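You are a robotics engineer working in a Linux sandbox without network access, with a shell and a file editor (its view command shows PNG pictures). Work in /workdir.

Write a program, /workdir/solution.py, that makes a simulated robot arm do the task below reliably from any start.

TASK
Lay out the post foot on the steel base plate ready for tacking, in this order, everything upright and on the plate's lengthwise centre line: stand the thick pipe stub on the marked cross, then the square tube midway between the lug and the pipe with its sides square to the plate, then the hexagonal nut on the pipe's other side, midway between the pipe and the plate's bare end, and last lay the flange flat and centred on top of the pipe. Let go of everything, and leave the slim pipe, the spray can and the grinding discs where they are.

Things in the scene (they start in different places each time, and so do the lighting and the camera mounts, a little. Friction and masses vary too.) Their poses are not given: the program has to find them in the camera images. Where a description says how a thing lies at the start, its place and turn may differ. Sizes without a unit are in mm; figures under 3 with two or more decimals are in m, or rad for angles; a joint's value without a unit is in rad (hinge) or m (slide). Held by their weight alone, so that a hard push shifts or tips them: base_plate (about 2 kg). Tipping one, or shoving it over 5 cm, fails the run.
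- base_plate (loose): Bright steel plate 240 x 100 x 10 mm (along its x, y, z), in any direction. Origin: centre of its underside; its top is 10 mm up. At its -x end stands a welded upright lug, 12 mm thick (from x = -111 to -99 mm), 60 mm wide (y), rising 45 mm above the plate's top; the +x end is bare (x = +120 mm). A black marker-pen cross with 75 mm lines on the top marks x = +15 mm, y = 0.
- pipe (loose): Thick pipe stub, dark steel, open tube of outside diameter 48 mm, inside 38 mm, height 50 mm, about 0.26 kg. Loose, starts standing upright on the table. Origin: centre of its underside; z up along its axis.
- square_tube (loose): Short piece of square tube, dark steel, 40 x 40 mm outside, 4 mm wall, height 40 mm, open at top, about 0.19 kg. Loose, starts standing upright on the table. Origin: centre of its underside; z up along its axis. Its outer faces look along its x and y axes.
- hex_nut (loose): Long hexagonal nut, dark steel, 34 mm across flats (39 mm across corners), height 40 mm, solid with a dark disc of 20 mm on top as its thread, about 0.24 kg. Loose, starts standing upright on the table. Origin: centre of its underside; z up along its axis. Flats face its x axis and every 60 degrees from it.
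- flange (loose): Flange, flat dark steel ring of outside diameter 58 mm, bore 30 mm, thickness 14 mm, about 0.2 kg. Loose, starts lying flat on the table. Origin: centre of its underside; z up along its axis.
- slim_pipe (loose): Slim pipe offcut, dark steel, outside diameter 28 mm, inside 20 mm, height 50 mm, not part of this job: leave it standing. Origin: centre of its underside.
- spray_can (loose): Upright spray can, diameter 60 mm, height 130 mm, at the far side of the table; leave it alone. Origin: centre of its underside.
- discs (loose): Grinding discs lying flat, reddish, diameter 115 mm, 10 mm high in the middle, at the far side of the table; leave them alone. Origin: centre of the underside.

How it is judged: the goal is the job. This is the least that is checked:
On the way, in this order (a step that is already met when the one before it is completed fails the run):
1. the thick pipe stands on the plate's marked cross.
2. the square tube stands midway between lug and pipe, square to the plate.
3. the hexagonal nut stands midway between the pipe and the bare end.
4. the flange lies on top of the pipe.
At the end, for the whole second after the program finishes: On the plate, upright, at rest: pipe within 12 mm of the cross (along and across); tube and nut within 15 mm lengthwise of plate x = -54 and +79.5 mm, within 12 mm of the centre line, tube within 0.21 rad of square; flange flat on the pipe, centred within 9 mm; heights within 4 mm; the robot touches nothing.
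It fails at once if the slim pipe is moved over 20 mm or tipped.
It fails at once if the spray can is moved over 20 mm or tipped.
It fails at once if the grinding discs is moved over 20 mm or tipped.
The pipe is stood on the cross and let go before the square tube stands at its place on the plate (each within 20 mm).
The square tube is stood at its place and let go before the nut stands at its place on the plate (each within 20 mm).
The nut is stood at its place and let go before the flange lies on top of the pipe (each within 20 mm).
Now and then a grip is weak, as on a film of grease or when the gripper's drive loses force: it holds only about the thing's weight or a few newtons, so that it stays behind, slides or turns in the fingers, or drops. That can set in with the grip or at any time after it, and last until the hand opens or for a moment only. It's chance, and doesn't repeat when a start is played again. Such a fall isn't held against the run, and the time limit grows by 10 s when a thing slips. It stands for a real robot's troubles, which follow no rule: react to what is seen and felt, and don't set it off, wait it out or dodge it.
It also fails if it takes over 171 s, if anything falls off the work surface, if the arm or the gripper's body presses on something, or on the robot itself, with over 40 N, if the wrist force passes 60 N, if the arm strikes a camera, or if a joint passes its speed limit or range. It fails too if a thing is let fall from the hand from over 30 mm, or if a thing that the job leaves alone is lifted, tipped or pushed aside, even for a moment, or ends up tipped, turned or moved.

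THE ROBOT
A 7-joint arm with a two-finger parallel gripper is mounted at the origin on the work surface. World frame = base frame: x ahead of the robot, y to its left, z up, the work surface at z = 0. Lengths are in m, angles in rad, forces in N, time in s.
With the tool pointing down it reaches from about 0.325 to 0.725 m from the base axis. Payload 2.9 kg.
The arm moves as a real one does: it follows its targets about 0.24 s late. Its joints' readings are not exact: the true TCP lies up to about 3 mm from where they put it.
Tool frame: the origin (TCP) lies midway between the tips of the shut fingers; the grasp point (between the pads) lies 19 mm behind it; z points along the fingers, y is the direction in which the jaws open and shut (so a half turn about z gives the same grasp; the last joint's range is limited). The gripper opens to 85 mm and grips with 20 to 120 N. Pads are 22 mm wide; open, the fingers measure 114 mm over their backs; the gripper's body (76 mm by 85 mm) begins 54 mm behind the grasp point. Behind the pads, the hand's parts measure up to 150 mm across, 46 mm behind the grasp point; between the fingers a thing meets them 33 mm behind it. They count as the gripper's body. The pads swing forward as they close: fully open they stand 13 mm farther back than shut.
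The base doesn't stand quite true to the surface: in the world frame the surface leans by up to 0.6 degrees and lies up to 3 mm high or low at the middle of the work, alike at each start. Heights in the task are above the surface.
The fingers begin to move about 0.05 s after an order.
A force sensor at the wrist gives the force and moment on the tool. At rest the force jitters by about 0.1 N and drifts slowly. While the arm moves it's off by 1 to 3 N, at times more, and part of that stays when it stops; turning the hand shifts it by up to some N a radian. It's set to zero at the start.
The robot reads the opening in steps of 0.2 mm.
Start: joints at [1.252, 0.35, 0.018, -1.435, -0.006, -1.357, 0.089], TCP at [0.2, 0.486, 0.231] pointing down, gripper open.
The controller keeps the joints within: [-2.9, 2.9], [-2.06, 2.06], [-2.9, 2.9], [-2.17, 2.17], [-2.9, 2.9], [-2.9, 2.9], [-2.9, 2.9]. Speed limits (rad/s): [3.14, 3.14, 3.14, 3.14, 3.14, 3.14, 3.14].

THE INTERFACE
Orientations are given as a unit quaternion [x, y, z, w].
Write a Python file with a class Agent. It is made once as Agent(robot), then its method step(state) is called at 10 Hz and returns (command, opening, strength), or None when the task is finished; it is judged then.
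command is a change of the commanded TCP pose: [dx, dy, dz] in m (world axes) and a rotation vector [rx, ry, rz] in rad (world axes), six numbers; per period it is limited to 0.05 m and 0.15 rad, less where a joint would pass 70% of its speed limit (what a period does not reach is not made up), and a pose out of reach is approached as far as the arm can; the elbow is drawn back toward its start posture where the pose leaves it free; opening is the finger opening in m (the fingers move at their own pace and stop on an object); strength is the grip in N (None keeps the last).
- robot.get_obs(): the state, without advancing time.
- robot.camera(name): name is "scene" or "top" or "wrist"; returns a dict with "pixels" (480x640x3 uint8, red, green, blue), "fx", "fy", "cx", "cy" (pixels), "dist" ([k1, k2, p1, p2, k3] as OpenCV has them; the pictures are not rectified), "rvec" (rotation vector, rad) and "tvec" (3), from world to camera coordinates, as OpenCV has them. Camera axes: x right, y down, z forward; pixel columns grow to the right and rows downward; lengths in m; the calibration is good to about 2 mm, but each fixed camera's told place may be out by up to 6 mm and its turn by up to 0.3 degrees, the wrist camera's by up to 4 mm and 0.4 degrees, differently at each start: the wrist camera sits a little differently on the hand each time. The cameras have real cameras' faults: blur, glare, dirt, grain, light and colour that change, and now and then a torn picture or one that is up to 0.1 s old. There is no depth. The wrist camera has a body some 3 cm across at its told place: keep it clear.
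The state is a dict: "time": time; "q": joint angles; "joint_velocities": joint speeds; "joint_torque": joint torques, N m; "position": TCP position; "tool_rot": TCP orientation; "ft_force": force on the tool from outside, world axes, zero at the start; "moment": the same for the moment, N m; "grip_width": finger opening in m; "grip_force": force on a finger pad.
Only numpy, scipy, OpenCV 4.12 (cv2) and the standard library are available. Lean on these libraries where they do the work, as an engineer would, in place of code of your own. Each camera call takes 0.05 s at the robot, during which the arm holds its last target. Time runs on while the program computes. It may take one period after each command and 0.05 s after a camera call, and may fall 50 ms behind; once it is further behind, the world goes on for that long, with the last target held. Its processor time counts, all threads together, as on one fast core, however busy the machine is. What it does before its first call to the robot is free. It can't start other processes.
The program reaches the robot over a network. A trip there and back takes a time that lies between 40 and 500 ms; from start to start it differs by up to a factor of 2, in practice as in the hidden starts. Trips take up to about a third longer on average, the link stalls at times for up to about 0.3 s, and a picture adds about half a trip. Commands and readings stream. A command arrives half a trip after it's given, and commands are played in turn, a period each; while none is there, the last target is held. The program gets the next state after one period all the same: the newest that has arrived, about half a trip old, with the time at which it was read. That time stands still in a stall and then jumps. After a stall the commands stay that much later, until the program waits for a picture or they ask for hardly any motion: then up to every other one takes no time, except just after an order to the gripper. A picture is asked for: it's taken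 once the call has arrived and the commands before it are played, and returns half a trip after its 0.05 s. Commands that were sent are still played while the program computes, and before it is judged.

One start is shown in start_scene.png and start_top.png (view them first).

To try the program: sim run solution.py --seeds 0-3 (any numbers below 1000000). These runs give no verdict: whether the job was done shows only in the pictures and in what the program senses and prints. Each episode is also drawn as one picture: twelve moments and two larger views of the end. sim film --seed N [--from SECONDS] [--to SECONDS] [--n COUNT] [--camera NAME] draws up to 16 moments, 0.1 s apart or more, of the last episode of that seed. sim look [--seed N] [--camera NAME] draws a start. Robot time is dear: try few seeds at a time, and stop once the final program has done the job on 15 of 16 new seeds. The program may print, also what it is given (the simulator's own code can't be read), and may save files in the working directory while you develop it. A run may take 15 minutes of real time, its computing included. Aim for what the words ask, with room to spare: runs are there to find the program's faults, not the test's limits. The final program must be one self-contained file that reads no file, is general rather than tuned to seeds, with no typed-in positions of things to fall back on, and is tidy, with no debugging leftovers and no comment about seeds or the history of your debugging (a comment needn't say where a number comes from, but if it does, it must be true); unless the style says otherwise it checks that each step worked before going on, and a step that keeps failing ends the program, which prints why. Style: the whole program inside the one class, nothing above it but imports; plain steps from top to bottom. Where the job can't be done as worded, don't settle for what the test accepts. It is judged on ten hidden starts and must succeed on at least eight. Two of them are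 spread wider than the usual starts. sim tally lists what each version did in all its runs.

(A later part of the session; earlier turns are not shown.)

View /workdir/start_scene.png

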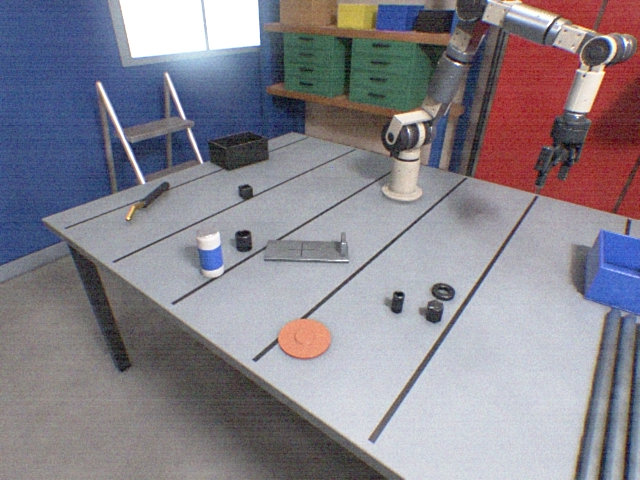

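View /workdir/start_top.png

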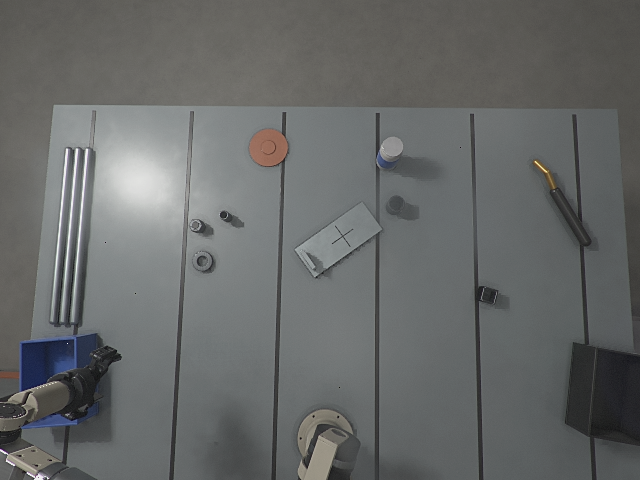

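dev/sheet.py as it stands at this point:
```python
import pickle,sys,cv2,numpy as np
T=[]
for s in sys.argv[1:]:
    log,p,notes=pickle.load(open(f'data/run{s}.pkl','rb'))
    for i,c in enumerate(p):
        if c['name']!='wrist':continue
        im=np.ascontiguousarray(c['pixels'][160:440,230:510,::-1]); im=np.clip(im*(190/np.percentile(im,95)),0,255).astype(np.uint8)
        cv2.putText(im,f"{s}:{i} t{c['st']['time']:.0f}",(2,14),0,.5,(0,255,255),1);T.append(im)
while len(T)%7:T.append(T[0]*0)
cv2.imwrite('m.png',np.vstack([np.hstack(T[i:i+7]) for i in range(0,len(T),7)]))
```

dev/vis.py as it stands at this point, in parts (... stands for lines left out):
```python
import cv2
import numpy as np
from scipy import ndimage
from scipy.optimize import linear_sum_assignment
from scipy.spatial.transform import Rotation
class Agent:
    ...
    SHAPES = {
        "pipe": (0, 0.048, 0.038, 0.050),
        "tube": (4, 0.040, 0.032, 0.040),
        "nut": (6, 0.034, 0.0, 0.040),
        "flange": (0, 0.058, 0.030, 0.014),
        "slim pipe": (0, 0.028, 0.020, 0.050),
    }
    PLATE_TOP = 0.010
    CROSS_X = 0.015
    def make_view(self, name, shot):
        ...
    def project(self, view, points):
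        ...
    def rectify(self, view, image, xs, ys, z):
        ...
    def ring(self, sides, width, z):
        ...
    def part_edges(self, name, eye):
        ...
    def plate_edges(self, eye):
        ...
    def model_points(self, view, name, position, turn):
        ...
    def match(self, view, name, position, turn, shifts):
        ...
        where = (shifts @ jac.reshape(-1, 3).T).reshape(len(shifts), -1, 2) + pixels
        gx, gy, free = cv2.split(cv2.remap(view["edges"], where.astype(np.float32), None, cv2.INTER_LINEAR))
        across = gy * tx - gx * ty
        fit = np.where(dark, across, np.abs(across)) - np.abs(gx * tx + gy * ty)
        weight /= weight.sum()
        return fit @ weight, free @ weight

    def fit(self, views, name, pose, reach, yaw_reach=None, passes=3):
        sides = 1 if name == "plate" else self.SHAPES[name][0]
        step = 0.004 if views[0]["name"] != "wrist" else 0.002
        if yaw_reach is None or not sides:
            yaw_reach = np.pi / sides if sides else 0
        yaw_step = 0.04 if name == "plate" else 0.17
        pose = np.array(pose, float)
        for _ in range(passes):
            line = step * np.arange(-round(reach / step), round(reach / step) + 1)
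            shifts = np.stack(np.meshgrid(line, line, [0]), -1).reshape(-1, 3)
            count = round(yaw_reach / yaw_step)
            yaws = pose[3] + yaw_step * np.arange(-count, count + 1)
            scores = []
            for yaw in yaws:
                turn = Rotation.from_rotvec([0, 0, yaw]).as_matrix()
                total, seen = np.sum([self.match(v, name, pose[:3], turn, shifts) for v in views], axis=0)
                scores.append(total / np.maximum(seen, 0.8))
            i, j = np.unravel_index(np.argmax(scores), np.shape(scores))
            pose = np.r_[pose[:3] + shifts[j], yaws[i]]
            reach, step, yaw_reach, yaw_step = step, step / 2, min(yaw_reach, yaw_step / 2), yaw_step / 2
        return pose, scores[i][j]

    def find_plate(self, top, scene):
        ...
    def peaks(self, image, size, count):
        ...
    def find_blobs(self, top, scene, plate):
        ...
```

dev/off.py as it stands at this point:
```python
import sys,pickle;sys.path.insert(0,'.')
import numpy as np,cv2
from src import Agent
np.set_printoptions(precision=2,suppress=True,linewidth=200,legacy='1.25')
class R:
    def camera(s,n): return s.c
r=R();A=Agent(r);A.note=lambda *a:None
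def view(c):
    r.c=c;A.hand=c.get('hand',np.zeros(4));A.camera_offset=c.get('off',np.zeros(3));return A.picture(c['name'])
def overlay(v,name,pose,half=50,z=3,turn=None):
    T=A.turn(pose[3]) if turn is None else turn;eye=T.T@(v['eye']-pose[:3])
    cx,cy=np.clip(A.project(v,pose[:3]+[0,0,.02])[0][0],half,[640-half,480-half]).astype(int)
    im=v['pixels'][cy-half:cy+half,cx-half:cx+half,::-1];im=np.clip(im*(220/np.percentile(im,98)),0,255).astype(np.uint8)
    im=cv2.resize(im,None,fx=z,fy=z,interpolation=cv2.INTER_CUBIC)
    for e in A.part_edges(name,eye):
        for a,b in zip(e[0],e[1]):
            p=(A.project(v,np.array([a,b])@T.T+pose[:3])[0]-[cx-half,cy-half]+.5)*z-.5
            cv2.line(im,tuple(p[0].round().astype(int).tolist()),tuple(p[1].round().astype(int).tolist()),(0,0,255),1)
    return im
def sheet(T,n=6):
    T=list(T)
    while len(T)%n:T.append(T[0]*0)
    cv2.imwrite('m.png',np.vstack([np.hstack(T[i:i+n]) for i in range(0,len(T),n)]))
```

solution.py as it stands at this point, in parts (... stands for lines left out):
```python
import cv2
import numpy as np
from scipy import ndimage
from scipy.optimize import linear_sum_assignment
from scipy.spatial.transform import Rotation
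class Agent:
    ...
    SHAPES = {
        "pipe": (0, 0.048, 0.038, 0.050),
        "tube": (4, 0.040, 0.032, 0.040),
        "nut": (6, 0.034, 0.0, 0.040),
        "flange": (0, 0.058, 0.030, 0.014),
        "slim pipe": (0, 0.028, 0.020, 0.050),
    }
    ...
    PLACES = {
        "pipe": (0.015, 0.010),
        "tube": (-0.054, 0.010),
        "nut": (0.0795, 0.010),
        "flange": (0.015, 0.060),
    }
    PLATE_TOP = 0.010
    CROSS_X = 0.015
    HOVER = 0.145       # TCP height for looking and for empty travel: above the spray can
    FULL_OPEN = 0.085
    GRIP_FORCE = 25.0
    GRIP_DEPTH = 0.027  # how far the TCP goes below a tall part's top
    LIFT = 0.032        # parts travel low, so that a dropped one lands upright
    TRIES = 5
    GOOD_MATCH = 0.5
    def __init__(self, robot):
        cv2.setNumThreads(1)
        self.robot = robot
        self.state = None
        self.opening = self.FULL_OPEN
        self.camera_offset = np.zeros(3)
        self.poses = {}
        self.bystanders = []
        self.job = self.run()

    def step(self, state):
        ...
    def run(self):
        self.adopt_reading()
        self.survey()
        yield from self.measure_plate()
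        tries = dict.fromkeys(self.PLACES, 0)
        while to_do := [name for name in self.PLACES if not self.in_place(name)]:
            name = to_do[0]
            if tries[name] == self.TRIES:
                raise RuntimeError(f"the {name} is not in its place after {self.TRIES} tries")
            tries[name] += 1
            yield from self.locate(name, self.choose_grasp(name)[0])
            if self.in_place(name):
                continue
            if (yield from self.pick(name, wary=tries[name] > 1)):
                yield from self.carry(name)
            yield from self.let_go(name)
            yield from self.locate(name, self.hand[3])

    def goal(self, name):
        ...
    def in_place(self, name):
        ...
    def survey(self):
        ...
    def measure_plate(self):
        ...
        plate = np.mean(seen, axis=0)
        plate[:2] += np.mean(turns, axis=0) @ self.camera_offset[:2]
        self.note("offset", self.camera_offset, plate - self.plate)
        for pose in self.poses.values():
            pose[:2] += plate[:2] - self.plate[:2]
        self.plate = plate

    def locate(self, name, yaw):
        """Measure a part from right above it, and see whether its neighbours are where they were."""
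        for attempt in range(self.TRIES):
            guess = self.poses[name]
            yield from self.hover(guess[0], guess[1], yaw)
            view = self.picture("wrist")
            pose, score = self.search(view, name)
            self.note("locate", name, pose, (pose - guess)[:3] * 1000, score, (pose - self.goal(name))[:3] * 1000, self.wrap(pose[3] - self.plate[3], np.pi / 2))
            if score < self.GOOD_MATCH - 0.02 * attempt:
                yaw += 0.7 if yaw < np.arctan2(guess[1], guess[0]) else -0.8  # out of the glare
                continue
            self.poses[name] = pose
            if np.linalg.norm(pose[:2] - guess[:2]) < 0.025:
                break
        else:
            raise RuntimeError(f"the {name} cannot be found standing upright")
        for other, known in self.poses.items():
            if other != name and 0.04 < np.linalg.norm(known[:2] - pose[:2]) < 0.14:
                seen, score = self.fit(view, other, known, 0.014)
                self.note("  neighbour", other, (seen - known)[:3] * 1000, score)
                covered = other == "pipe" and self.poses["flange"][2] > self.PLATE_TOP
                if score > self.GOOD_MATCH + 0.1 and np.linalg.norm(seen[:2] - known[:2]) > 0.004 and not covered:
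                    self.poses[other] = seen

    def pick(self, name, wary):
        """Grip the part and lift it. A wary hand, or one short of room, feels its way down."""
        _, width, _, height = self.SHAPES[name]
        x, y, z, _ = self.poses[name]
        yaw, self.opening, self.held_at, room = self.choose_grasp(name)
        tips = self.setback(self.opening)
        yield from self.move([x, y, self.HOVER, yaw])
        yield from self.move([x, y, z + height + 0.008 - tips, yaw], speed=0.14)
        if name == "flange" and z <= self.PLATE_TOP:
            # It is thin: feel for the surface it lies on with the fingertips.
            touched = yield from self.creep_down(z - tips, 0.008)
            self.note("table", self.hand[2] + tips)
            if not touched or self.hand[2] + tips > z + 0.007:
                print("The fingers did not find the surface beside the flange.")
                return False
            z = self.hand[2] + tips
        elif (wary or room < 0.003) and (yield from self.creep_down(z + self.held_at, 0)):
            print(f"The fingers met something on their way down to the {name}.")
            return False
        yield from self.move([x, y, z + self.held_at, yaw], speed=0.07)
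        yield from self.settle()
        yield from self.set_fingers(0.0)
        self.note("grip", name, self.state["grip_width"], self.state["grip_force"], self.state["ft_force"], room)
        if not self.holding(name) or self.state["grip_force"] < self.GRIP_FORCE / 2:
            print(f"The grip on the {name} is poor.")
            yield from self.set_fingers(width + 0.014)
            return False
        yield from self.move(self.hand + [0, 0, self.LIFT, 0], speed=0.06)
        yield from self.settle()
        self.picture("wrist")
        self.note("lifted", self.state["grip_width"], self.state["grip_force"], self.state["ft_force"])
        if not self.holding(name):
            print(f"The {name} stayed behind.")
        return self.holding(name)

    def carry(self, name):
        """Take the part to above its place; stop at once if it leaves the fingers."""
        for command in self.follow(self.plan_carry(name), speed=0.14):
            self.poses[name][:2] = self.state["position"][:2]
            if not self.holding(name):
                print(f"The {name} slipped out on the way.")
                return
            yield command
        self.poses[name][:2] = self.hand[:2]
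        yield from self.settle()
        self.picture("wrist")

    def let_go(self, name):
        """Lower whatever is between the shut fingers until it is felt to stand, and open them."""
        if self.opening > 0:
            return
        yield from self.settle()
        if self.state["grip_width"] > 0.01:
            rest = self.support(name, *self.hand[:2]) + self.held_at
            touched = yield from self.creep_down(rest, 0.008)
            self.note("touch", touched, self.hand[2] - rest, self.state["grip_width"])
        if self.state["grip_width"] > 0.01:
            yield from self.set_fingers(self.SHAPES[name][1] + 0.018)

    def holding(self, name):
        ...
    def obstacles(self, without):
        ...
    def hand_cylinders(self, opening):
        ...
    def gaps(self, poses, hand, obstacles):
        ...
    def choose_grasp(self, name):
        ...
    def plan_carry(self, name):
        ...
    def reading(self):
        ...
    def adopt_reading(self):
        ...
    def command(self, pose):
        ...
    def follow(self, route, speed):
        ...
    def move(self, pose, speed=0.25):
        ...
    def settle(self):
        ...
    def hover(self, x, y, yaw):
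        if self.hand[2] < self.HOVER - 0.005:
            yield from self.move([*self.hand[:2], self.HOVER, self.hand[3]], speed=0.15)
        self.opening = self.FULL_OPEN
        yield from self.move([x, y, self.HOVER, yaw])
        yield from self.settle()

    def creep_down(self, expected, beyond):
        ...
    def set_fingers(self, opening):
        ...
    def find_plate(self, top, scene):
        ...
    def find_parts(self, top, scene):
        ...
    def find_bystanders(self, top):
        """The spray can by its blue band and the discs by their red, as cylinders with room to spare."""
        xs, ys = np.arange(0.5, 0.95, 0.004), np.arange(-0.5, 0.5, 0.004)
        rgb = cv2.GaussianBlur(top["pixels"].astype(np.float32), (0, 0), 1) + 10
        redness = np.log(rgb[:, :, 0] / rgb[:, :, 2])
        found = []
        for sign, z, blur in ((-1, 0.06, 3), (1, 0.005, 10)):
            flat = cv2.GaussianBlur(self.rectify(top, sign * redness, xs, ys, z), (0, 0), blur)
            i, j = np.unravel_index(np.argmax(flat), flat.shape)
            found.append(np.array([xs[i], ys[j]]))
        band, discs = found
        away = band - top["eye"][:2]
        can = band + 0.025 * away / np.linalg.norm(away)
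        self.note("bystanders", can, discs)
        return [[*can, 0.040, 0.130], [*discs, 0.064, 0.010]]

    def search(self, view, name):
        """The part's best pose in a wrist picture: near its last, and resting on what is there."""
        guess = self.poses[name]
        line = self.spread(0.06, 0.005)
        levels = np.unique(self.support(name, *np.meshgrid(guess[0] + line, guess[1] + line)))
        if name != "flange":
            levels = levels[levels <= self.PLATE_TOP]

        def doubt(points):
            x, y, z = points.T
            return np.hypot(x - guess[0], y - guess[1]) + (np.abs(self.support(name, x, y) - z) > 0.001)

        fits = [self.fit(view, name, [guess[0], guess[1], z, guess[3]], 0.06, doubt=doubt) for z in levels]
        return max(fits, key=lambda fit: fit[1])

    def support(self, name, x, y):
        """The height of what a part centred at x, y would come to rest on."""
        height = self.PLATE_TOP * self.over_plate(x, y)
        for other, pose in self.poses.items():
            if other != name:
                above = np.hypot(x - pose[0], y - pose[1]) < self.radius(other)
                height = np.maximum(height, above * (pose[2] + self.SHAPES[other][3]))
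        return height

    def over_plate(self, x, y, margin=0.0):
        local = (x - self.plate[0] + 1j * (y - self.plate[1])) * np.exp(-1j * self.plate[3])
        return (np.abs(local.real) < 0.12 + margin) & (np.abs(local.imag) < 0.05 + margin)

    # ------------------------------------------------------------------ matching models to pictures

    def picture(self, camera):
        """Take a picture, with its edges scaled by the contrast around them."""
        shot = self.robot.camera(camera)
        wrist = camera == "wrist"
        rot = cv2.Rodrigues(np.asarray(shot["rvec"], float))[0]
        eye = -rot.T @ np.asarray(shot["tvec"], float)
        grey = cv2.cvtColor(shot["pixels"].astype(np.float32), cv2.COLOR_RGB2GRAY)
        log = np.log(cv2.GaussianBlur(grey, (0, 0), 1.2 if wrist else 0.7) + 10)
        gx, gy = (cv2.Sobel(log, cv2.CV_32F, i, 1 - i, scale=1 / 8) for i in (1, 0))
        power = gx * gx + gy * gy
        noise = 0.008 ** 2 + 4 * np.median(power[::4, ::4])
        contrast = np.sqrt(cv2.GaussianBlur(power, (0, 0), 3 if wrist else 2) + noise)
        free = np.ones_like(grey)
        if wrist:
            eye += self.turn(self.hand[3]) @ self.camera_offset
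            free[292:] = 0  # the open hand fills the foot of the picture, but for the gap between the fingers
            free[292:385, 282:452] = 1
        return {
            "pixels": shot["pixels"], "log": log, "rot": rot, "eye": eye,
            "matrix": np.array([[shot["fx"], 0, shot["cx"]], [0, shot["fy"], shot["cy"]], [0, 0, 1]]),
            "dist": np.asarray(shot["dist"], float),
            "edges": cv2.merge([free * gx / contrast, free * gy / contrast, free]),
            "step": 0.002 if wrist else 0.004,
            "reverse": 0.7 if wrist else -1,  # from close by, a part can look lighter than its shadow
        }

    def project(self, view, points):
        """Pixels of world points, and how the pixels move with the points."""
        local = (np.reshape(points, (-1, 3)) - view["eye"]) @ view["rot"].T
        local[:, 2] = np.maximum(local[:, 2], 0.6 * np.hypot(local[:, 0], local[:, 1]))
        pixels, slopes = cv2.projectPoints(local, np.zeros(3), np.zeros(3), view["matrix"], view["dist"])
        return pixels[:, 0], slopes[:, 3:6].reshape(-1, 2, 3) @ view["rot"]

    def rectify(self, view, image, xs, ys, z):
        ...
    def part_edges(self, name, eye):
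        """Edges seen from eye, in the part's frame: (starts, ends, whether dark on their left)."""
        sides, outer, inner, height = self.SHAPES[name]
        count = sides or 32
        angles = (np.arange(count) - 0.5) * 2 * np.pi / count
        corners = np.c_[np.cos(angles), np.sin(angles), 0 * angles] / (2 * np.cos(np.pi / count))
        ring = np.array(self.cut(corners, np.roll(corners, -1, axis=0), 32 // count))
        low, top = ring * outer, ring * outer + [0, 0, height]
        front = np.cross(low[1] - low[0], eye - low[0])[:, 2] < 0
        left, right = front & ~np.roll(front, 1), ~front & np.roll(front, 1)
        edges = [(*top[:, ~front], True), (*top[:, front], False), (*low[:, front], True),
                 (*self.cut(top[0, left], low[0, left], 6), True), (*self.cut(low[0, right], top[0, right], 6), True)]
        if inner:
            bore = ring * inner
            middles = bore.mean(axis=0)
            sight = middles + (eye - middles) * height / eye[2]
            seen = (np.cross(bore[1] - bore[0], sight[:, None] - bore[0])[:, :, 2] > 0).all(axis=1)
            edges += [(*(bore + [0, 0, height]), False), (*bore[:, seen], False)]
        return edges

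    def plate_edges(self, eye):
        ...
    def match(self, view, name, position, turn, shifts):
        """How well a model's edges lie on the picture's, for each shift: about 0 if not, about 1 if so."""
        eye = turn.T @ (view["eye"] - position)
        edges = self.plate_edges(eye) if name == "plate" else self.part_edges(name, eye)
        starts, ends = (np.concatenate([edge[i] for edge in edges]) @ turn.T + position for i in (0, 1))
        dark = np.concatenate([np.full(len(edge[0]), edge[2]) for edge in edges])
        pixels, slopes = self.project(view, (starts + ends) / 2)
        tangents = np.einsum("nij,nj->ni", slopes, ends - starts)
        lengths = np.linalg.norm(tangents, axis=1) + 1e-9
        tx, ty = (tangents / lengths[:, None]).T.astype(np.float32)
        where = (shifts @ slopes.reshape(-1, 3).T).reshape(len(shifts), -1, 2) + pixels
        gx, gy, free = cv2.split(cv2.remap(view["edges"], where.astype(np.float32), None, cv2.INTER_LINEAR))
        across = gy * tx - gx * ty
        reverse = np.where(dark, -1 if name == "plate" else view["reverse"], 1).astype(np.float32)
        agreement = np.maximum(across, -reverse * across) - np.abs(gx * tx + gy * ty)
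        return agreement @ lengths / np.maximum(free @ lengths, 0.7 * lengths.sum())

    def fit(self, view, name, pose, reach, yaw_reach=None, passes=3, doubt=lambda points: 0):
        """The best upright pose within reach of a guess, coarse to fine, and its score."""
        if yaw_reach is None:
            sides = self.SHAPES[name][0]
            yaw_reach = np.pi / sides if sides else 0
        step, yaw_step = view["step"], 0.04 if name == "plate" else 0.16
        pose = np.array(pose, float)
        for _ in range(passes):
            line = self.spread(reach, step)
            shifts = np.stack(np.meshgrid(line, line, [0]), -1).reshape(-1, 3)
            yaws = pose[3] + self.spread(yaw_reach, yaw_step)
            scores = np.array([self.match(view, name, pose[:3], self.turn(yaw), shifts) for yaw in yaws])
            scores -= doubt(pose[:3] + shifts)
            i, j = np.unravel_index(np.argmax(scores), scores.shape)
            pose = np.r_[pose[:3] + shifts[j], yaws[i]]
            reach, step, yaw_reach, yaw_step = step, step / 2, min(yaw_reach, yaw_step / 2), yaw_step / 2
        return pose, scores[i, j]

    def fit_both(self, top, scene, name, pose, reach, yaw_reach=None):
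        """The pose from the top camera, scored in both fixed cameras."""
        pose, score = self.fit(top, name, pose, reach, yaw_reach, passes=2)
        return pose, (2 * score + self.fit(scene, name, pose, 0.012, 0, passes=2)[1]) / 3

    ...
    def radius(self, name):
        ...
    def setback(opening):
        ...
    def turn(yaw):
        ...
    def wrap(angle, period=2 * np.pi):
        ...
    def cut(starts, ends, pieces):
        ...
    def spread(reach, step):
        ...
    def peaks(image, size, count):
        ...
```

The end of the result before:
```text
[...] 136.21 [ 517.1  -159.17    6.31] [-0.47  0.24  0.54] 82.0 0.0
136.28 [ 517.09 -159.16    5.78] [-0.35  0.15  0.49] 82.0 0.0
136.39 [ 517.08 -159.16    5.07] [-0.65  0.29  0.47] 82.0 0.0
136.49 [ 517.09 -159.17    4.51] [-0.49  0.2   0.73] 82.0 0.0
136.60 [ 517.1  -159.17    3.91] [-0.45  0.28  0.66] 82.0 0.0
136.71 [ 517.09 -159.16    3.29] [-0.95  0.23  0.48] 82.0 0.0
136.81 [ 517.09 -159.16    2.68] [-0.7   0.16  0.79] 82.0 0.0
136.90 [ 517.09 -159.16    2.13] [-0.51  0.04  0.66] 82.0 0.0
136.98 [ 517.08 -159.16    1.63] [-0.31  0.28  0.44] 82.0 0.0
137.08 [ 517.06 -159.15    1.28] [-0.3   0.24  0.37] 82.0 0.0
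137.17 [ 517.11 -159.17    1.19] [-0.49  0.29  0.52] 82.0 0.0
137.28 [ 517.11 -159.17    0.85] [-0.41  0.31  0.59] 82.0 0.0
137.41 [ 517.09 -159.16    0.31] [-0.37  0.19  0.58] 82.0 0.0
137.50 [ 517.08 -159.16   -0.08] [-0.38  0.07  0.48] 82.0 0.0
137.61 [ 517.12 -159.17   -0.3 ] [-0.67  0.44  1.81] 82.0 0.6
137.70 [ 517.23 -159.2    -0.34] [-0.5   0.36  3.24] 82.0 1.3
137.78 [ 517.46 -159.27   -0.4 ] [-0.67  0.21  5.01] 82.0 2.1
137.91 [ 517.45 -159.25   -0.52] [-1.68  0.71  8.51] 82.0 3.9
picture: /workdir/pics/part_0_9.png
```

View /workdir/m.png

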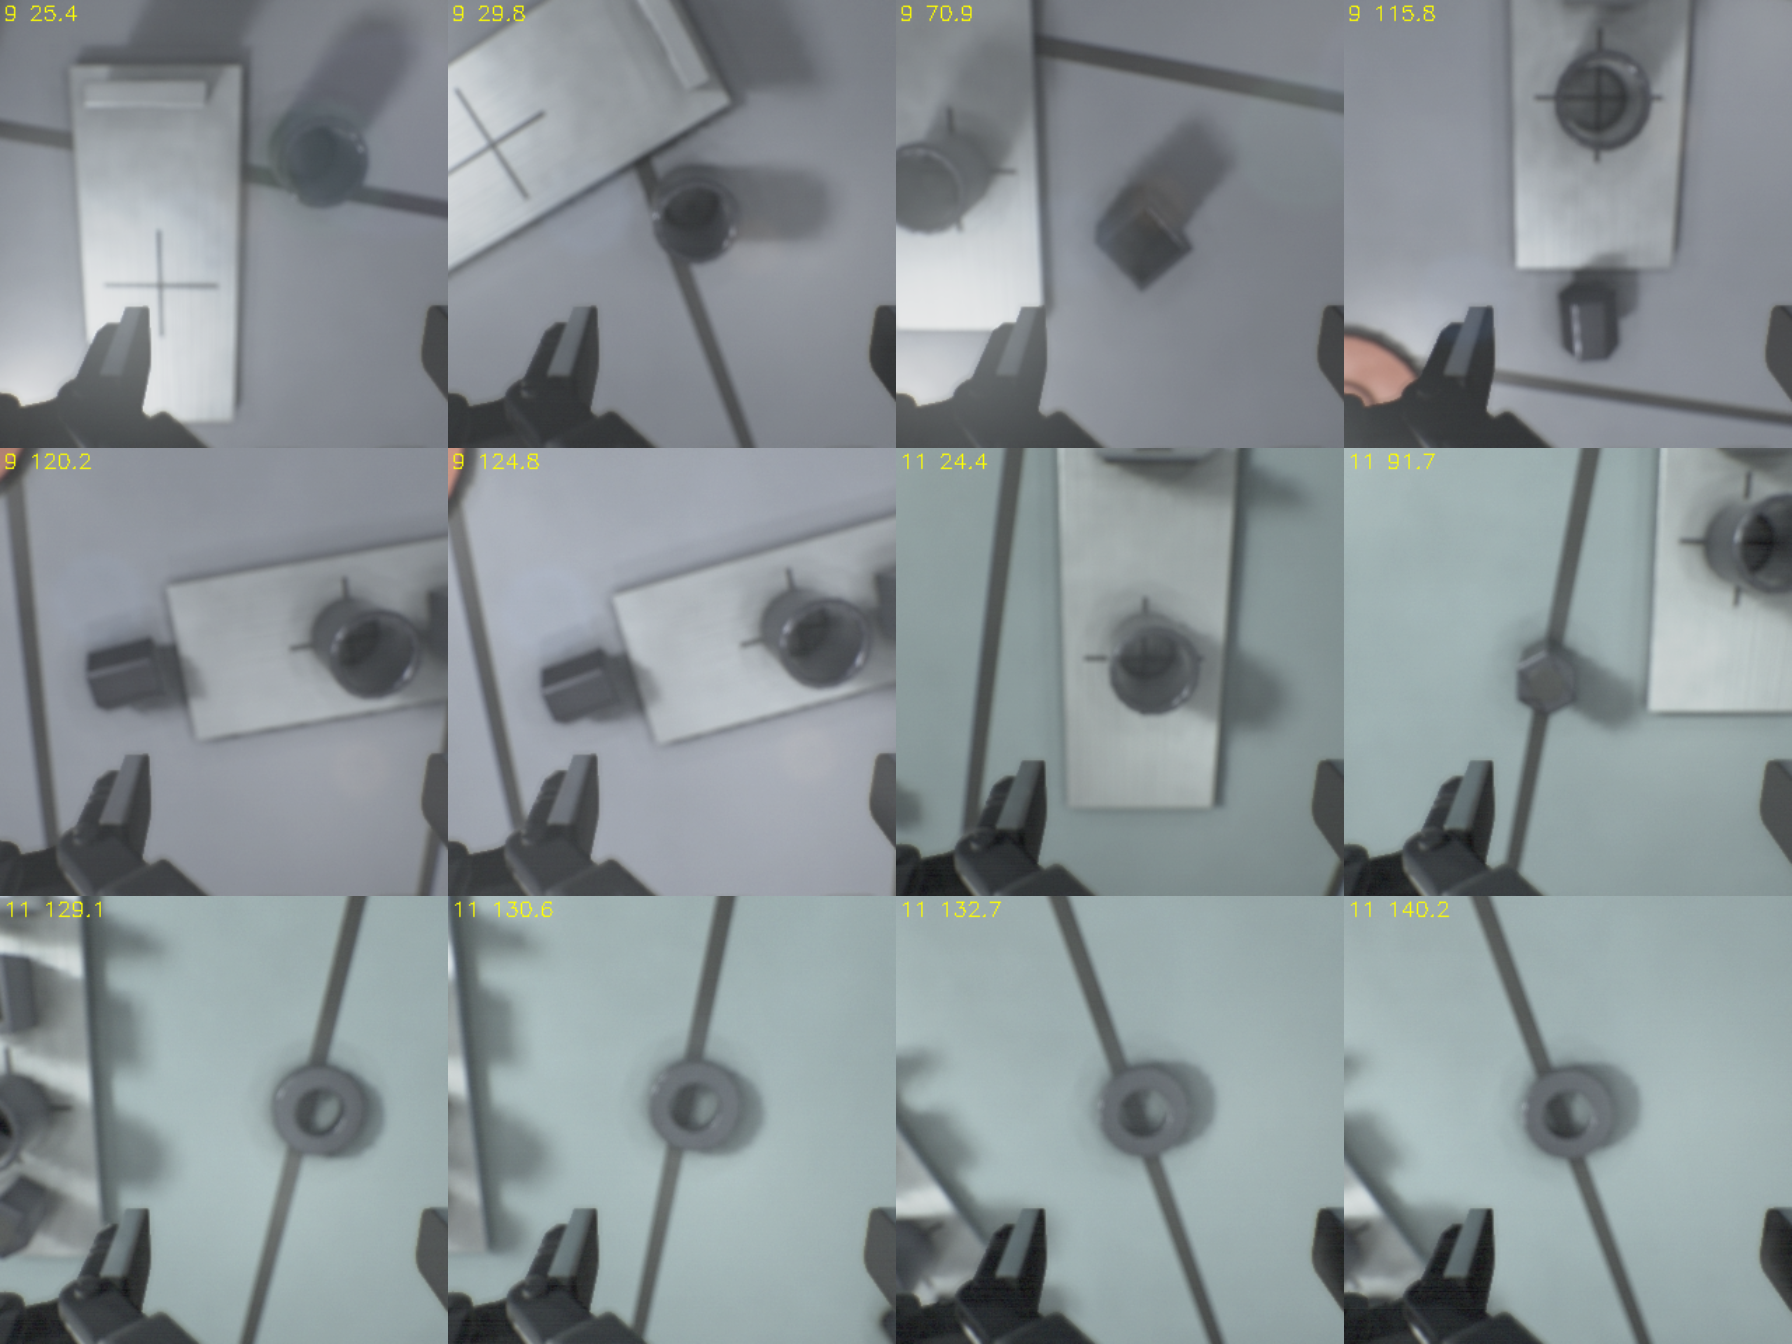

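```bash
cd /workdir; cat > dev/t6.py <<'E'
from off import *
from multiprocessing import Pool
D=[]
for s in range(1,12):
    log,p,notes=pickle.load(open(f'data/run{s}.pkl','rb'))
    for t,k,a in notes:
        if a[0]=='locate':
            c=p[k-1];n=a[1];g=a[2].copy()
            if s==9 and t>114: continue
            if 3<=s<=8 and g[2]==0 and np.linalg.norm(g[:2]-c['hand'][:2])>.02: g[:2]=c['hand'][:2]+a[3][:2]/1000
            if s==1 and n=='tube' and 44<t: g[:2]+=[-.004,.0015]
            if s==11 and t>130: g[:2]=[.5195,-.145]
            D.append((s,t,c,n,g))
def edges(c,sig,floor,col,blur):
    rgb=cv2.GaussianBlur(c['pixels'].astype(np.float32),(0,0),blur)
    log=np.log(cv2.cvtColor(rgb,cv2.COLOR_RGB2GRAY)+10)
    gx,gy=(cv2.Sobel(log,cv2.CV_32F,i,1-i,scale=1/8) for i in (1,0))
    power=gx*gx+gy*gy
    con=np.sqrt(cv2.GaussianBlur(power,(0,0),sig)+floor**2+4*np.median(power[::4,::4]))
    L=np.log(cv2.GaussianBlur(rgb,(0,0),1.2)+10); ch=L[...,1]-(L[...,0]+L[...,2])/2
    cx,cy=(cv2.Sobel(ch,cv2.CV_32F,i,1-i,scale=1/8) for i in (1,0))
    pw=cx*cx+cy*cy; cc=np.sqrt(cv2.GaussianBlur(pw,(0,0),6)+.003**2+4*np.median(pw[::4,::4]))
    return gx/con,gy/con,cx/cc,cy/cc
def ev(P):
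    sig,floor,col,blur,rev=P;M=[];S=[]
    for s,t,c,n,g in D:
        v=view(c);fr=v['edges'][...,2];gx,gy,cx,cy=edges(c,sig,floor,col,blur);v['edges']=cv2.merge([gx*fr,gy*fr,fr]);v['reverse']=rev
        v2=dict(v,edges=cv2.merge([cx*fr,cy*fr,fr]),reverse=-1)
        line=A.spread(.024,.001);sh=np.stack(np.meshgrid(line,line,[0]),-1).reshape(-1,3)
        sc=[]
        for dy in ((0,-.1,.1,.3,-.3) if n in('tube','nut') else (0,)):
            m=A.match(v,n,g[:3],A.turn(g[3]+dy),sh)
            if col:
                pe=A.part_edges;A.part_edges=lambda *a:[e for e in pe(*a) if e[2]];m=m+col*A.match(v2,n,g[:3],A.turn(g[3]+dy),sh);A.part_edges=pe
            sc.append(m)
        sc=np.max(sc,0);d=np.linalg.norm(sh,axis=1);a=sc[d<.0025].max();b=sc[d>.0055].max();M.append((a-b)/a);S.append(a)
    M=np.array(M);o=np.argsort(M)[:5]
    return P,'mean %.2f p10 %.2f'%(M.mean(),np.percentile(M,10)),'S %.2f min %.2f'%(np.mean(S),min(S)),[(D[i][0],int(D[i][1]),D[i][3],round(M[i],2)) for i in o]
PS=[(3,.008,0,1.2,.7),(6,.008,0,1.2,.7),(12,.008,0,1.2,.7),(3,.02,0,1.2,.7),(3,.008,0,.7,.7),(6,.008,0,.7,.7),(2,.005,0,.7,.7),(3,.008,0,1.2,1),(3,.008,0,1.2,.3),(3,.008,.3,1.2,.7),(3,.008,.6,1.2,.7),(3,.008,.3,.8,.7)]
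print(len(D))
with Pool(4) as pl:
    for r in pl.map(ev,PS):print(*r)
E
OMP_NUM_THREADS=1 python3 dev/t6.py
```

```text
121
(3, 0.008, 0, 1.2, 0.7) mean 0.37 p10 0.19 S 0.75 min 0.51 [(11, 164, 'flange', -0.06), (11, 140, 'flange', -0.06), (11, 156, 'flange', -0.05), (11, 148, 'flange', -0.04), (11, 132, 'flange', -0.04)]
(6, 0.008, 0, 1.2, 0.7) mean 0.39 p10 0.22 S 0.87 min 0.53 [(11, 164, 'flange', -0.1), (11, 140, 'flange', -0.1), (11, 156, 'flange', -0.09), (11, 148, 'flange', -0.08), (11, 156, 'flange', -0.08)]
(12, 0.008, 0, 1.2, 0.7) mean 0.38 p10 0.20 S 1.00 min 0.56 [(11, 164, 'flange', -0.21), (11, 140, 'flange', -0.2), (11, 156, 'flange', -0.19), (11, 148, 'flange', -0.19), (11, 156, 'flange', -0.19)]
(3, 0.02, 0, 1.2, 0.7) mean 0.38 p10 0.22 S 0.69 min 0.43 [(11, 164, 'flange', -0.06), (11, 140, 'flange', -0.05), (11, 156, 'flange', -0.05), (11, 148, 'flange', -0.04), (11, 156, 'flange', -0.04)]
(3, 0.008, 0, 0.7, 0.7) mean 0.39 p10 0.22 S 0.77 min 0.46 [(11, 164, 'flange', -0.03), (11, 156, 'flange', -0.03), (11, 140, 'flange', -0.03), (11, 130, 'flange', -0.02), (11, 132, 'flange', -0.02)]
(6, 0.008, 0, 0.7, 0.7) mean 0.41 p10 0.23 S 0.89 min 0.49 [(11, 164, 'flange', -0.08), (11, 140, 'flange', -0.07), (11, 156, 'flange', -0.06), (11, 132, 'flange', -0.05), (11, 148, 'flange', -0.05)]
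(2, 0.005, 0, 0.7, 0.7) mean 0.36 p10 0.20 S 0.73 min 0.45 [(11, 164, 'flange', -0.03), (11, 156, 'flange', -0.03), (11, 130, 'flange', -0.02), (11, 140, 'flange', -0.02), (11, 132, 'flange', -0.0)]
(3, 0.008, 0, 1.2, 1) mean 0.36 p10 0.19 S 0.77 min 0.53 [(11, 164, 'flange', -0.07), (11, 140, 'flange', -0.06), (11, 156, 'flange', -0.06), (11, 148, 'flange', -0.05), (11, 156, 'flange', -0.04)]
(3, 0.008, 0, 1.2, 0.3) mean 0.37 p10 0.18 S 0.73 min 0.50 [(11, 164, 'flange', -0.05), (11, 140, 'flange', -0.05), (11, 156, 'flange', -0.04), (11, 148, 'flange', -0.03), (11, 132, 'flange', -0.03)]
(3, 0.008, 0.3, 1.2, 0.7) mean 0.41 p10 0.25 S 0.77 min 0.41 [(8, 84, 'flange', 0.1), (1, 65, 'nut', 0.15), (6, 54, 'tube', 0.15), (1, 84, 'flange', 0.15), (11, 130, 'flange', 0.19)]
(3, 0.008, 0.6, 1.2, 0.7) mean 0.38 p10 0.20 S 0.79 min 0.16 [(4, 55, 'tube', -1.63), (5, 111, 'flange', -0.19), (4, 33, 'pipe', -0.07), (10, 47, 'tube', -0.05), (4, 124, 'flange', -0.0)]
(3, 0.008, 0.3, 0.8, 0.7) mean 0.43 p10 0.26 S 0.78 min 0.39 [(8, 84, 'flange', 0.13), (6, 54, 'tube', 0.17), (11, 130, 'flange', 0.18), (1, 84, 'flange', 0.2), (1, 65, 'nut', 0.2)]
```

```bash
cd /workdir; python3 - <<'E'
s=open('dev/t6.py').read()
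s=s.replace("sig,floor,col,blur,rev=P;","sig,floor,col,blur,rev,crev,dl=P;").replace("reverse=-1)","reverse=crev)")
s=s.replace("            m=A.match(v,n,g[:3],A.turn(g[3]+dy),sh)\n","""            pe=A.part_edges
            if dl==1 and n=='flange': A.part_edges=lambda *a:pe(*a)[:-1]
            m=A.match(v,n,g[:3],A.turn(g[3]+dy),sh);A.part_edges=pe
""").replace("if e[2]]","if e[2] or dl==2]")
i=s.index('PS=');j=s.index('\n',i)
s=s[:i]+"PS=[(3,.008,0,.9,.7,1,1),(3,.008,.3,.9,.7,1,0),(3,.008,.5,.9,.7,1,0),(3,.008,.8,.9,.7,1,0),(3,.008,.5,.9,.7,1,1),(3,.008,.5,.9,.7,1,2),(3,.008,.8,.9,.7,1,2),(3,.008,1.2,.9,.7,1,2),(4,.012,.5,.8,.7,1,0),(4,.012,.8,.8,.7,1,2),(4,.012,.5,.8,.7,.5,0),(4,.012,.8,.8,.7,1,0)]"+s[j:]
open('dev/t6.py','w').write(s)
E
OMP_NUM_THREADS=1 python3 dev/t6.py
```

```text
121
(3, 0.008, 0, 0.9, 0.7, 1, 1) mean 0.39 p10 0.21 S 0.78 min 0.49 [(11, 130, 'flange', 0.01), (11, 164, 'flange', 0.04), (11, 132, 'flange', 0.04), (11, 156, 'flange', 0.05), (11, 140, 'flange', 0.05)]
(3, 0.008, 0.3, 0.9, 0.7, 1, 0) mean 0.39 p10 0.20 S 0.86 min 0.49 [(6, 54, 'tube', 0.12), (11, 130, 'flange', 0.14), (11, 156, 'flange', 0.14), (11, 164, 'flange', 0.15), (5, 59, 'tube', 0.16)]
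(3, 0.008, 0.5, 0.9, 0.7, 1, 0) mean 0.40 p10 0.27 S 0.92 min 0.49 [(5, 59, 'tube', 0.1), (6, 54, 'tube', 0.11), (8, 84, 'flange', 0.17), (6, 77, 'flange', 0.19), (11, 130, 'flange', 0.21)]
(3, 0.008, 0.8, 0.9, 0.7, 1, 0) mean 0.40 p10 0.29 S 1.01 min 0.50 [(5, 59, 'tube', 0.02), (6, 54, 'tube', 0.1), (8, 84, 'flange', 0.16), (6, 77, 'flange', 0.17), (6, 75, 'nut', 0.2)]
(3, 0.008, 0.5, 0.9, 0.7, 1, 1) mean 0.41 p10 0.29 S 0.94 min 0.49 [(5, 59, 'tube', 0.1), (6, 54, 'tube', 0.11), (8, 84, 'flange', 0.16), (5, 84, 'flange', 0.2), (6, 75, 'nut', 0.21)]
(3, 0.008, 0.5, 0.9, 0.7, 1, 2) mean 0.40 p10 0.24 S 0.90 min 0.50 [(6, 54, 'tube', 0.09), (8, 84, 'flange', 0.17), (11, 130, 'flange', 0.17), (6, 77, 'flange', 0.19), (11, 164, 'flange', 0.2)]
(3, 0.008, 0.8, 0.9, 0.7, 1, 2) mean 0.41 p10 0.29 S 0.99 min 0.51 [(6, 54, 'tube', 0.06), (8, 84, 'flange', 0.17), (6, 77, 'flange', 0.18), (1, 65, 'nut', 0.2), (8, 34, 'tube', 0.25)]
(3, 0.008, 1.2, 0.9, 0.7, 1, 2) mean 0.41 p10 0.28 S 1.11 min 0.54 [(6, 54, 'tube', 0.06), (6, 77, 'flange', 0.17), (8, 84, 'flange', 0.17), (1, 65, 'nut', 0.18), (9, 25, 'pipe', 0.21)]
(4, 0.012, 0.5, 0.8, 0.7, 1, 0) mean 0.41 p10 0.26 S 0.95 min 0.47 [(5, 59, 'tube', 0.09), (6, 54, 'tube', 0.12), (8, 84, 'flange', 0.18), (6, 77, 'flange', 0.2), (11, 130, 'flange', 0.21)]
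(4, 0.012, 0.8, 0.8, 0.7, 1, 2) mean 0.42 p10 0.30 S 1.02 min 0.49 [(6, 54, 'tube', 0.06), (8, 84, 'flange', 0.18), (6, 77, 'flange', 0.18), (1, 65, 'nut', 0.25), (11, 130, 'flange', 0.25)]
(4, 0.012, 0.5, 0.8, 0.7, 0.5, 0) mean 0.43 p10 0.29 S 0.92 min 0.43 [(6, 54, 'tube', 0.13), (8, 84, 'flange', 0.17), (5, 59, 'tube', 0.18), (6, 77, 'flange', 0.22), (11, 130, 'flange', 0.23)]
(4, 0.012, 0.8, 0.8, 0.7, 1, 0) mean 0.41 p10 0.30 S 1.05 min 0.49 [(5, 59, 'tube', 0.02), (6, 54, 'tube', 0.09), (8, 84, 'flange', 0.17), (6, 77, 'flange', 0.19), (5, 84, 'flange', 0.2)]
```

```bash
cd /workdir; python3 - <<'E'
s=open('dev/src.py').read()
def rep(a,b):
    global s
    assert s.count(a)==1,(a,s.count(a)); s=s.replace(a,b)
def between(a,b,new):
    global s
    i=s.index(a); j=s.index(b,i); s=s[:i]+new+s[j:]
between('    def picture(self','    def project(','''    def picture(self, camera):
        """Take a picture and find its edges: in brightness, and close up also in hue, which shadows lack."""
        shot = self.robot.camera(camera)
        rot = cv2.Rodrigues(np.asarray(shot["rvec"], float))[0]
        rgb = shot["pixels"].astype(np.float32) + 10
        log = np.log(cv2.GaussianBlur(cv2.cvtColor(rgb, cv2.COLOR_RGB2GRAY), (0, 0), 0.9 if camera == "wrist" else 0.7))
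        view = {
            "rgb": rgb, "log": log, "rot": rot, "eye": -rot.T @ np.asarray(shot["tvec"], float),
            "matrix": np.array([[shot["fx"], 0, shot["cx"]], [0, shot["fy"], shot["cy"]], [0, 0, 1]]),
            "dist": np.asarray(shot["dist"], float), "free": np.ones_like(log), "close": camera == "wrist",
        }
        if view["close"]:
            view["eye"] += self.turn(self.hand[3]) @ self.camera_offset
            view["free"][292:] = 0  # the open hand fills the foot of the picture,
            view["free"][292:385, 282:452] = 1  # but for the gap between the fingers
            hue = np.log(cv2.GaussianBlur(rgb, (0, 0), 1.5)) @ np.float32([-0.5, 1, -0.5])
            view["hue edges"] = self.edge_field(hue, 6, 0.003) * view["free"][:, :, None]
        view["edges"] = self.edge_field(log, 3 if view["close"] else 2, 0.008) * view["free"][:, :, None]
        return view

    def edge_field(self, image, span, faintest):
        """The image's gradient, scaled by the contrast around it and by the grain."""
        gx, gy = (cv2.Sobel(image, cv2.CV_32F, i, 1 - i, scale=1 / 8) for i in (1, 0))
        power = gx * gx + gy * gy
        contrast = np.sqrt(cv2.GaussianBlur(power, (0, 0), span) + 4 * np.median(power[::4, ::4]) + faintest ** 2)
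        return cv2.merge([gx / contrast, gy / contrast])

''')
between('        gx, gy, free = cv2.split','    def fit(self','''
        def sample(layer):
            return cv2.remap(view[layer], where, None, cv2.INTER_LINEAR)

        def agreement(layer, reverse):
            gx, gy = cv2.split(sample(layer))
            across = gy * tx - gx * ty
            return np.maximum(across, -reverse * across) - np.abs(gx * tx + gy * ty)

        if view["close"] and name != "plate":  # from close by, a part can look lighter than its shadow
            total = agreement("edges", np.where(dark, 0.7, 1)) + 0.5 * dark * agreement("hue edges", 1)
        else:
            total = agreement("edges", np.where(dark, -1, 1))
        return total @ lengths / np.maximum(sample("free") @ lengths, 0.7 * lengths.sum())

''')
rep("        where = (shifts @ slopes.reshape(-1, 3).T).reshape(len(shifts), -1, 2) + pixels\n","        where = np.float32((shifts @ slopes.reshape(-1, 3).T).reshape(len(shifts), -1, 2) + pixels)\n")
rep("np.where(dark, 0.7, 1)) + 0.5 * dark *","np.where(dark, 0.7, 1)) + 0.5 * dark *")
rep('''            bore = ring * inner
            middles''','''            bore = ring * inner
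            edges.append((*(bore + [0, 0, height]), False))
        if inner and height > inner:  # the foot of a deep bore, as far as it shows
            middles''')
rep("            edges += [(*(bore + [0, 0, height]), False), (*bore[:, seen], False)]\n","            edges.append((*bore[:, seen], False))\n")
rep('cv2.GaussianBlur(top["pixels"].astype(np.float32), (0, 0), 1) + 10','cv2.GaussianBlur(top["rgb"], (0, 0), 1)')
rep("def fit(self, view, name","def fit(self, views, name")
rep('''        step, yaw_step = view["step"], 0.04 if name == "plate" else 0.16
''','''        step = 0.002 if views[0]["close"] else 0.004
        yaw_step = 0.04 if name == "plate" else 0.16
''')
rep('''            scores = np.array([self.match(view, name, pose[:3], self.turn(yaw), shifts) for yaw in yaws])
            scores -= doubt(pose[:3] + shifts)
''','''            scores = np.mean([[self.match(view, name, pose[:3], self.turn(yaw), shifts) for yaw in yaws]
                              for view in views], axis=0) - doubt(pose[:3] + shifts)
''')
rep("self.fit(top, name","self.fit([top], name"); rep("self.fit(scene, name","self.fit([scene], name")
rep('self.fit(view, "plate"','self.fit([view], "plate"')
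between('    def search(self','    def support(','''    def search(self, views, name):
        """The part's best pose in wrist pictures: near its last, and resting on what is there."""
        guess = self.poses[name]
        line = self.spread(self.SEARCH, 0.005)
        levels = np.unique(self.support(name, *np.meshgrid(guess[0] + line, guess[1] + line)))
        if name != "flange":
            levels = levels[levels <= self.PLATE_TOP]

        def doubt(points):
            x, y, z = points.T
            away = np.hypot(x - guess[0], y - guess[1])
            return away.clip(max=0.015) * 3 + (np.abs(self.support(name, x, y) - z) > 0.001)

        fits = [self.fit(views, name, [guess[0], guess[1], z, guess[3]], self.SEARCH, doubt=doubt) for z in levels]
        pose, score = max(fits, key=lambda fit: fit[1])
        for other, known in self.poses.items():
            # A flange that seems to lie on another part must match better than that part does bare.
            below = other != name and np.linalg.norm(known[:2] - pose[:2]) < self.radius(other)
            if below and self.fit(views, other, known, 0.004)[1] > score:
                return pose, 0.0
        return pose, score

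''')
rep("    TRIES = 5\n","    SEARCH = 0.07       # how far from its last place a part is looked for\n    TRIES = 5\n")
between('    def locate(self','    def pick(','''    def locate(self, name, yaw):
        """Measure a part from right above it, in the latest pictures since it was last gripped."""
        views = self.views[name]
        for attempt in range(self.TRIES):
            guess = self.poses[name]
            views.append((yield from self.look_from(guess[0], guess[1], yaw)))
            pose, score = self.search(views[-2:], name)
            self.note("locate", name, pose.copy(), (pose - guess)[:3] * 1000, score, (pose - self.goal(name))[:3] * 1000, self.wrap(pose[3] - self.plate[3], np.pi / 2))
            if score > self.GOOD_MATCH - 0.015 * attempt:
                self.poses[name] = pose
                if np.linalg.norm(pose[:2] - guess[:2]) < 0.01 or attempt > 0:
                    self.check_neighbours(views[-1], name)
                    return
            yaw = self.another_yaw()
        raise RuntimeError(f"the {name} cannot be found standing upright")

    def another_yaw(self):
        """A turn of the hand that gives the camera other glare and another line of sight."""
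        x, y, _, yaw = self.hand
        return yaw + (0.7 if yaw < np.arctan2(y, x) else -0.9)

    def check_neighbours(self, view, name):
        """Put right the poses of nearby parts that are not where they were thought to be."""
        for other, known in self.poses.items():
            covered = other == "pipe" and self.poses["flange"][2] > self.PLATE_TOP
            if not covered and 0.04 < np.linalg.norm(known[:2] - self.poses[name][:2]) < 0.14:
                seen, score = self.fit([view], other, known, 0.014)
                self.note("  neighbour", other, (seen - known)[:3] * 1000, score)
                if score > self.GOOD_MATCH + 0.15 and np.linalg.norm(seen[:2] - known[:2]) > 0.004:
                    self.poses[other] = seen
                    self.views[other].clear()

''')
rep("        self.bystanders = []\n","        self.views = {name: [] for name in self.SHAPES}\n        self.bystanders = []\n")
rep("        yield from self.set_fingers(0.0)\n","        yield from self.set_fingers(0.0)\n        self.views[name].clear()\n")
rep('''            yield from self.locate(name, self.choose_grasp(name)[0])
            if self.in_place(name):
                continue
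            if (yield from self.pick(name, wary=tries[name] > 1)):
                yield from self.carry(name)
            yield from self.let_go(name)
            yield from self.locate(name, self.hand[3])
''','''            expected = self.poses[name][:2]
            yield from self.locate(name, self.choose_grasp(name)[0])
            if self.in_place(name):
                continue
            wary = tries[name] > 1 or np.linalg.norm(self.poses[name][:2] - expected) > 0.009
            carried = (yield from self.pick(name, wary)) and (yield from self.carry(name))
            yield from self.let_go(name)
            yield from self.locate(name, self.hand[3] if carried else self.another_yaw())
''')
rep('''self.state["position"][:2]
                return
''','''self.state["position"][:2]
                return False
''')
rep('''        self.poses[name][:2] = self.hand[:2]
''','''        self.poses[name][:2] = self.hand[:2]
        return True
''')
rep('''        if self.opening > 0:
            return
''','''        if self.opening > 0 or self.shut_on_nothing():
            return
''')
rep('''        yield from self.move([x, y, self.HOVER, yaw])
        yield from self.move([x, y, z + height''','''        if abs(yaw - self.hand[3]) > 0.15:
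            yield from self.go_to([x, y, self.HOVER, yaw])
        yield from self.move([x, y, self.HOVER, yaw])
        yield from self.move([x, y, z + height''')
open('dev/src.py','w').write(s)
E
sed -i "s/r.c=c;A.hand/r.c=c;A.hand/; s/v\['pixels'\]/v['rgb']/" dev/off.py
cat > dev/t7.py <<'E'
from off import *
import time
S=[]
for s in map(int,sys.argv[1:]):
    log,p,notes=pickle.load(open(f'data/run{s}.pkl','rb'))
    for t,k,a in notes:
        if a[0]=='locate':
            c=p[k-1];n=a[1];A.poses=c['poses'];A.plate=c['plate'];t0=time.time();v=view(c)
            pose,sc=A.search([v],n);d=(pose-a[2])[:3]*1000;S.append(sc)
            if sc<.62 or 2.5<np.abs(d).max()<60 or (s==9 and t>114):print(s,round(t),n,d,round(sc,2),round(time.time()-t0,2))
print(np.percentile(S,[5,10,50]))
E
OMP_NUM_THREADS=1 python3 dev/t7.py 2 3 4 5 6 7 8 9 10 11
```

```text
6 54 tube [-0.5  1.   0. ] 0.5 0.61
9 25 pipe [0. 0. 0.] 0.62 0.1
9 27 pipe [0. 0. 0.] 0.59 0.09
9 71 tube [ 0.  -0.5  0. ] 0.56 0.74
9 116 nut [-2.   7.5  0. ] 0.5 0.29
9 118 nut [-4.5 12.5  0. ] 0.41 0.28
9 120 nut [-0.5  0.   0. ] 0.28 0.31
9 122 nut [-0.5  4.5  0. ] 0.34 0.28
9 125 nut [0. 0. 0.] 0.34 0.28
11 133 flange [ 1.5 14.5  0. ] 0.81 0.04
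11 140 flange [ 1.5 14.5  0. ] 0.79 0.06
11 141 flange [ 1.5 14.   0. ] 0.8 0.04
11 148 flange [ 1.5 14.5  0. ] 0.83 0.06
11 149 flange [ 1.  14.5  0. ] 0.79 0.07
11 156 flange [ 1.5 14.5  0. ] 0.81 0.04
11 157 flange [ 1.  14.5  0. ] 0.8 0.05
11 164 flange [ 2.  14.5  0. ] 0.79 0.05
[0.53 0.65 0.86]
```

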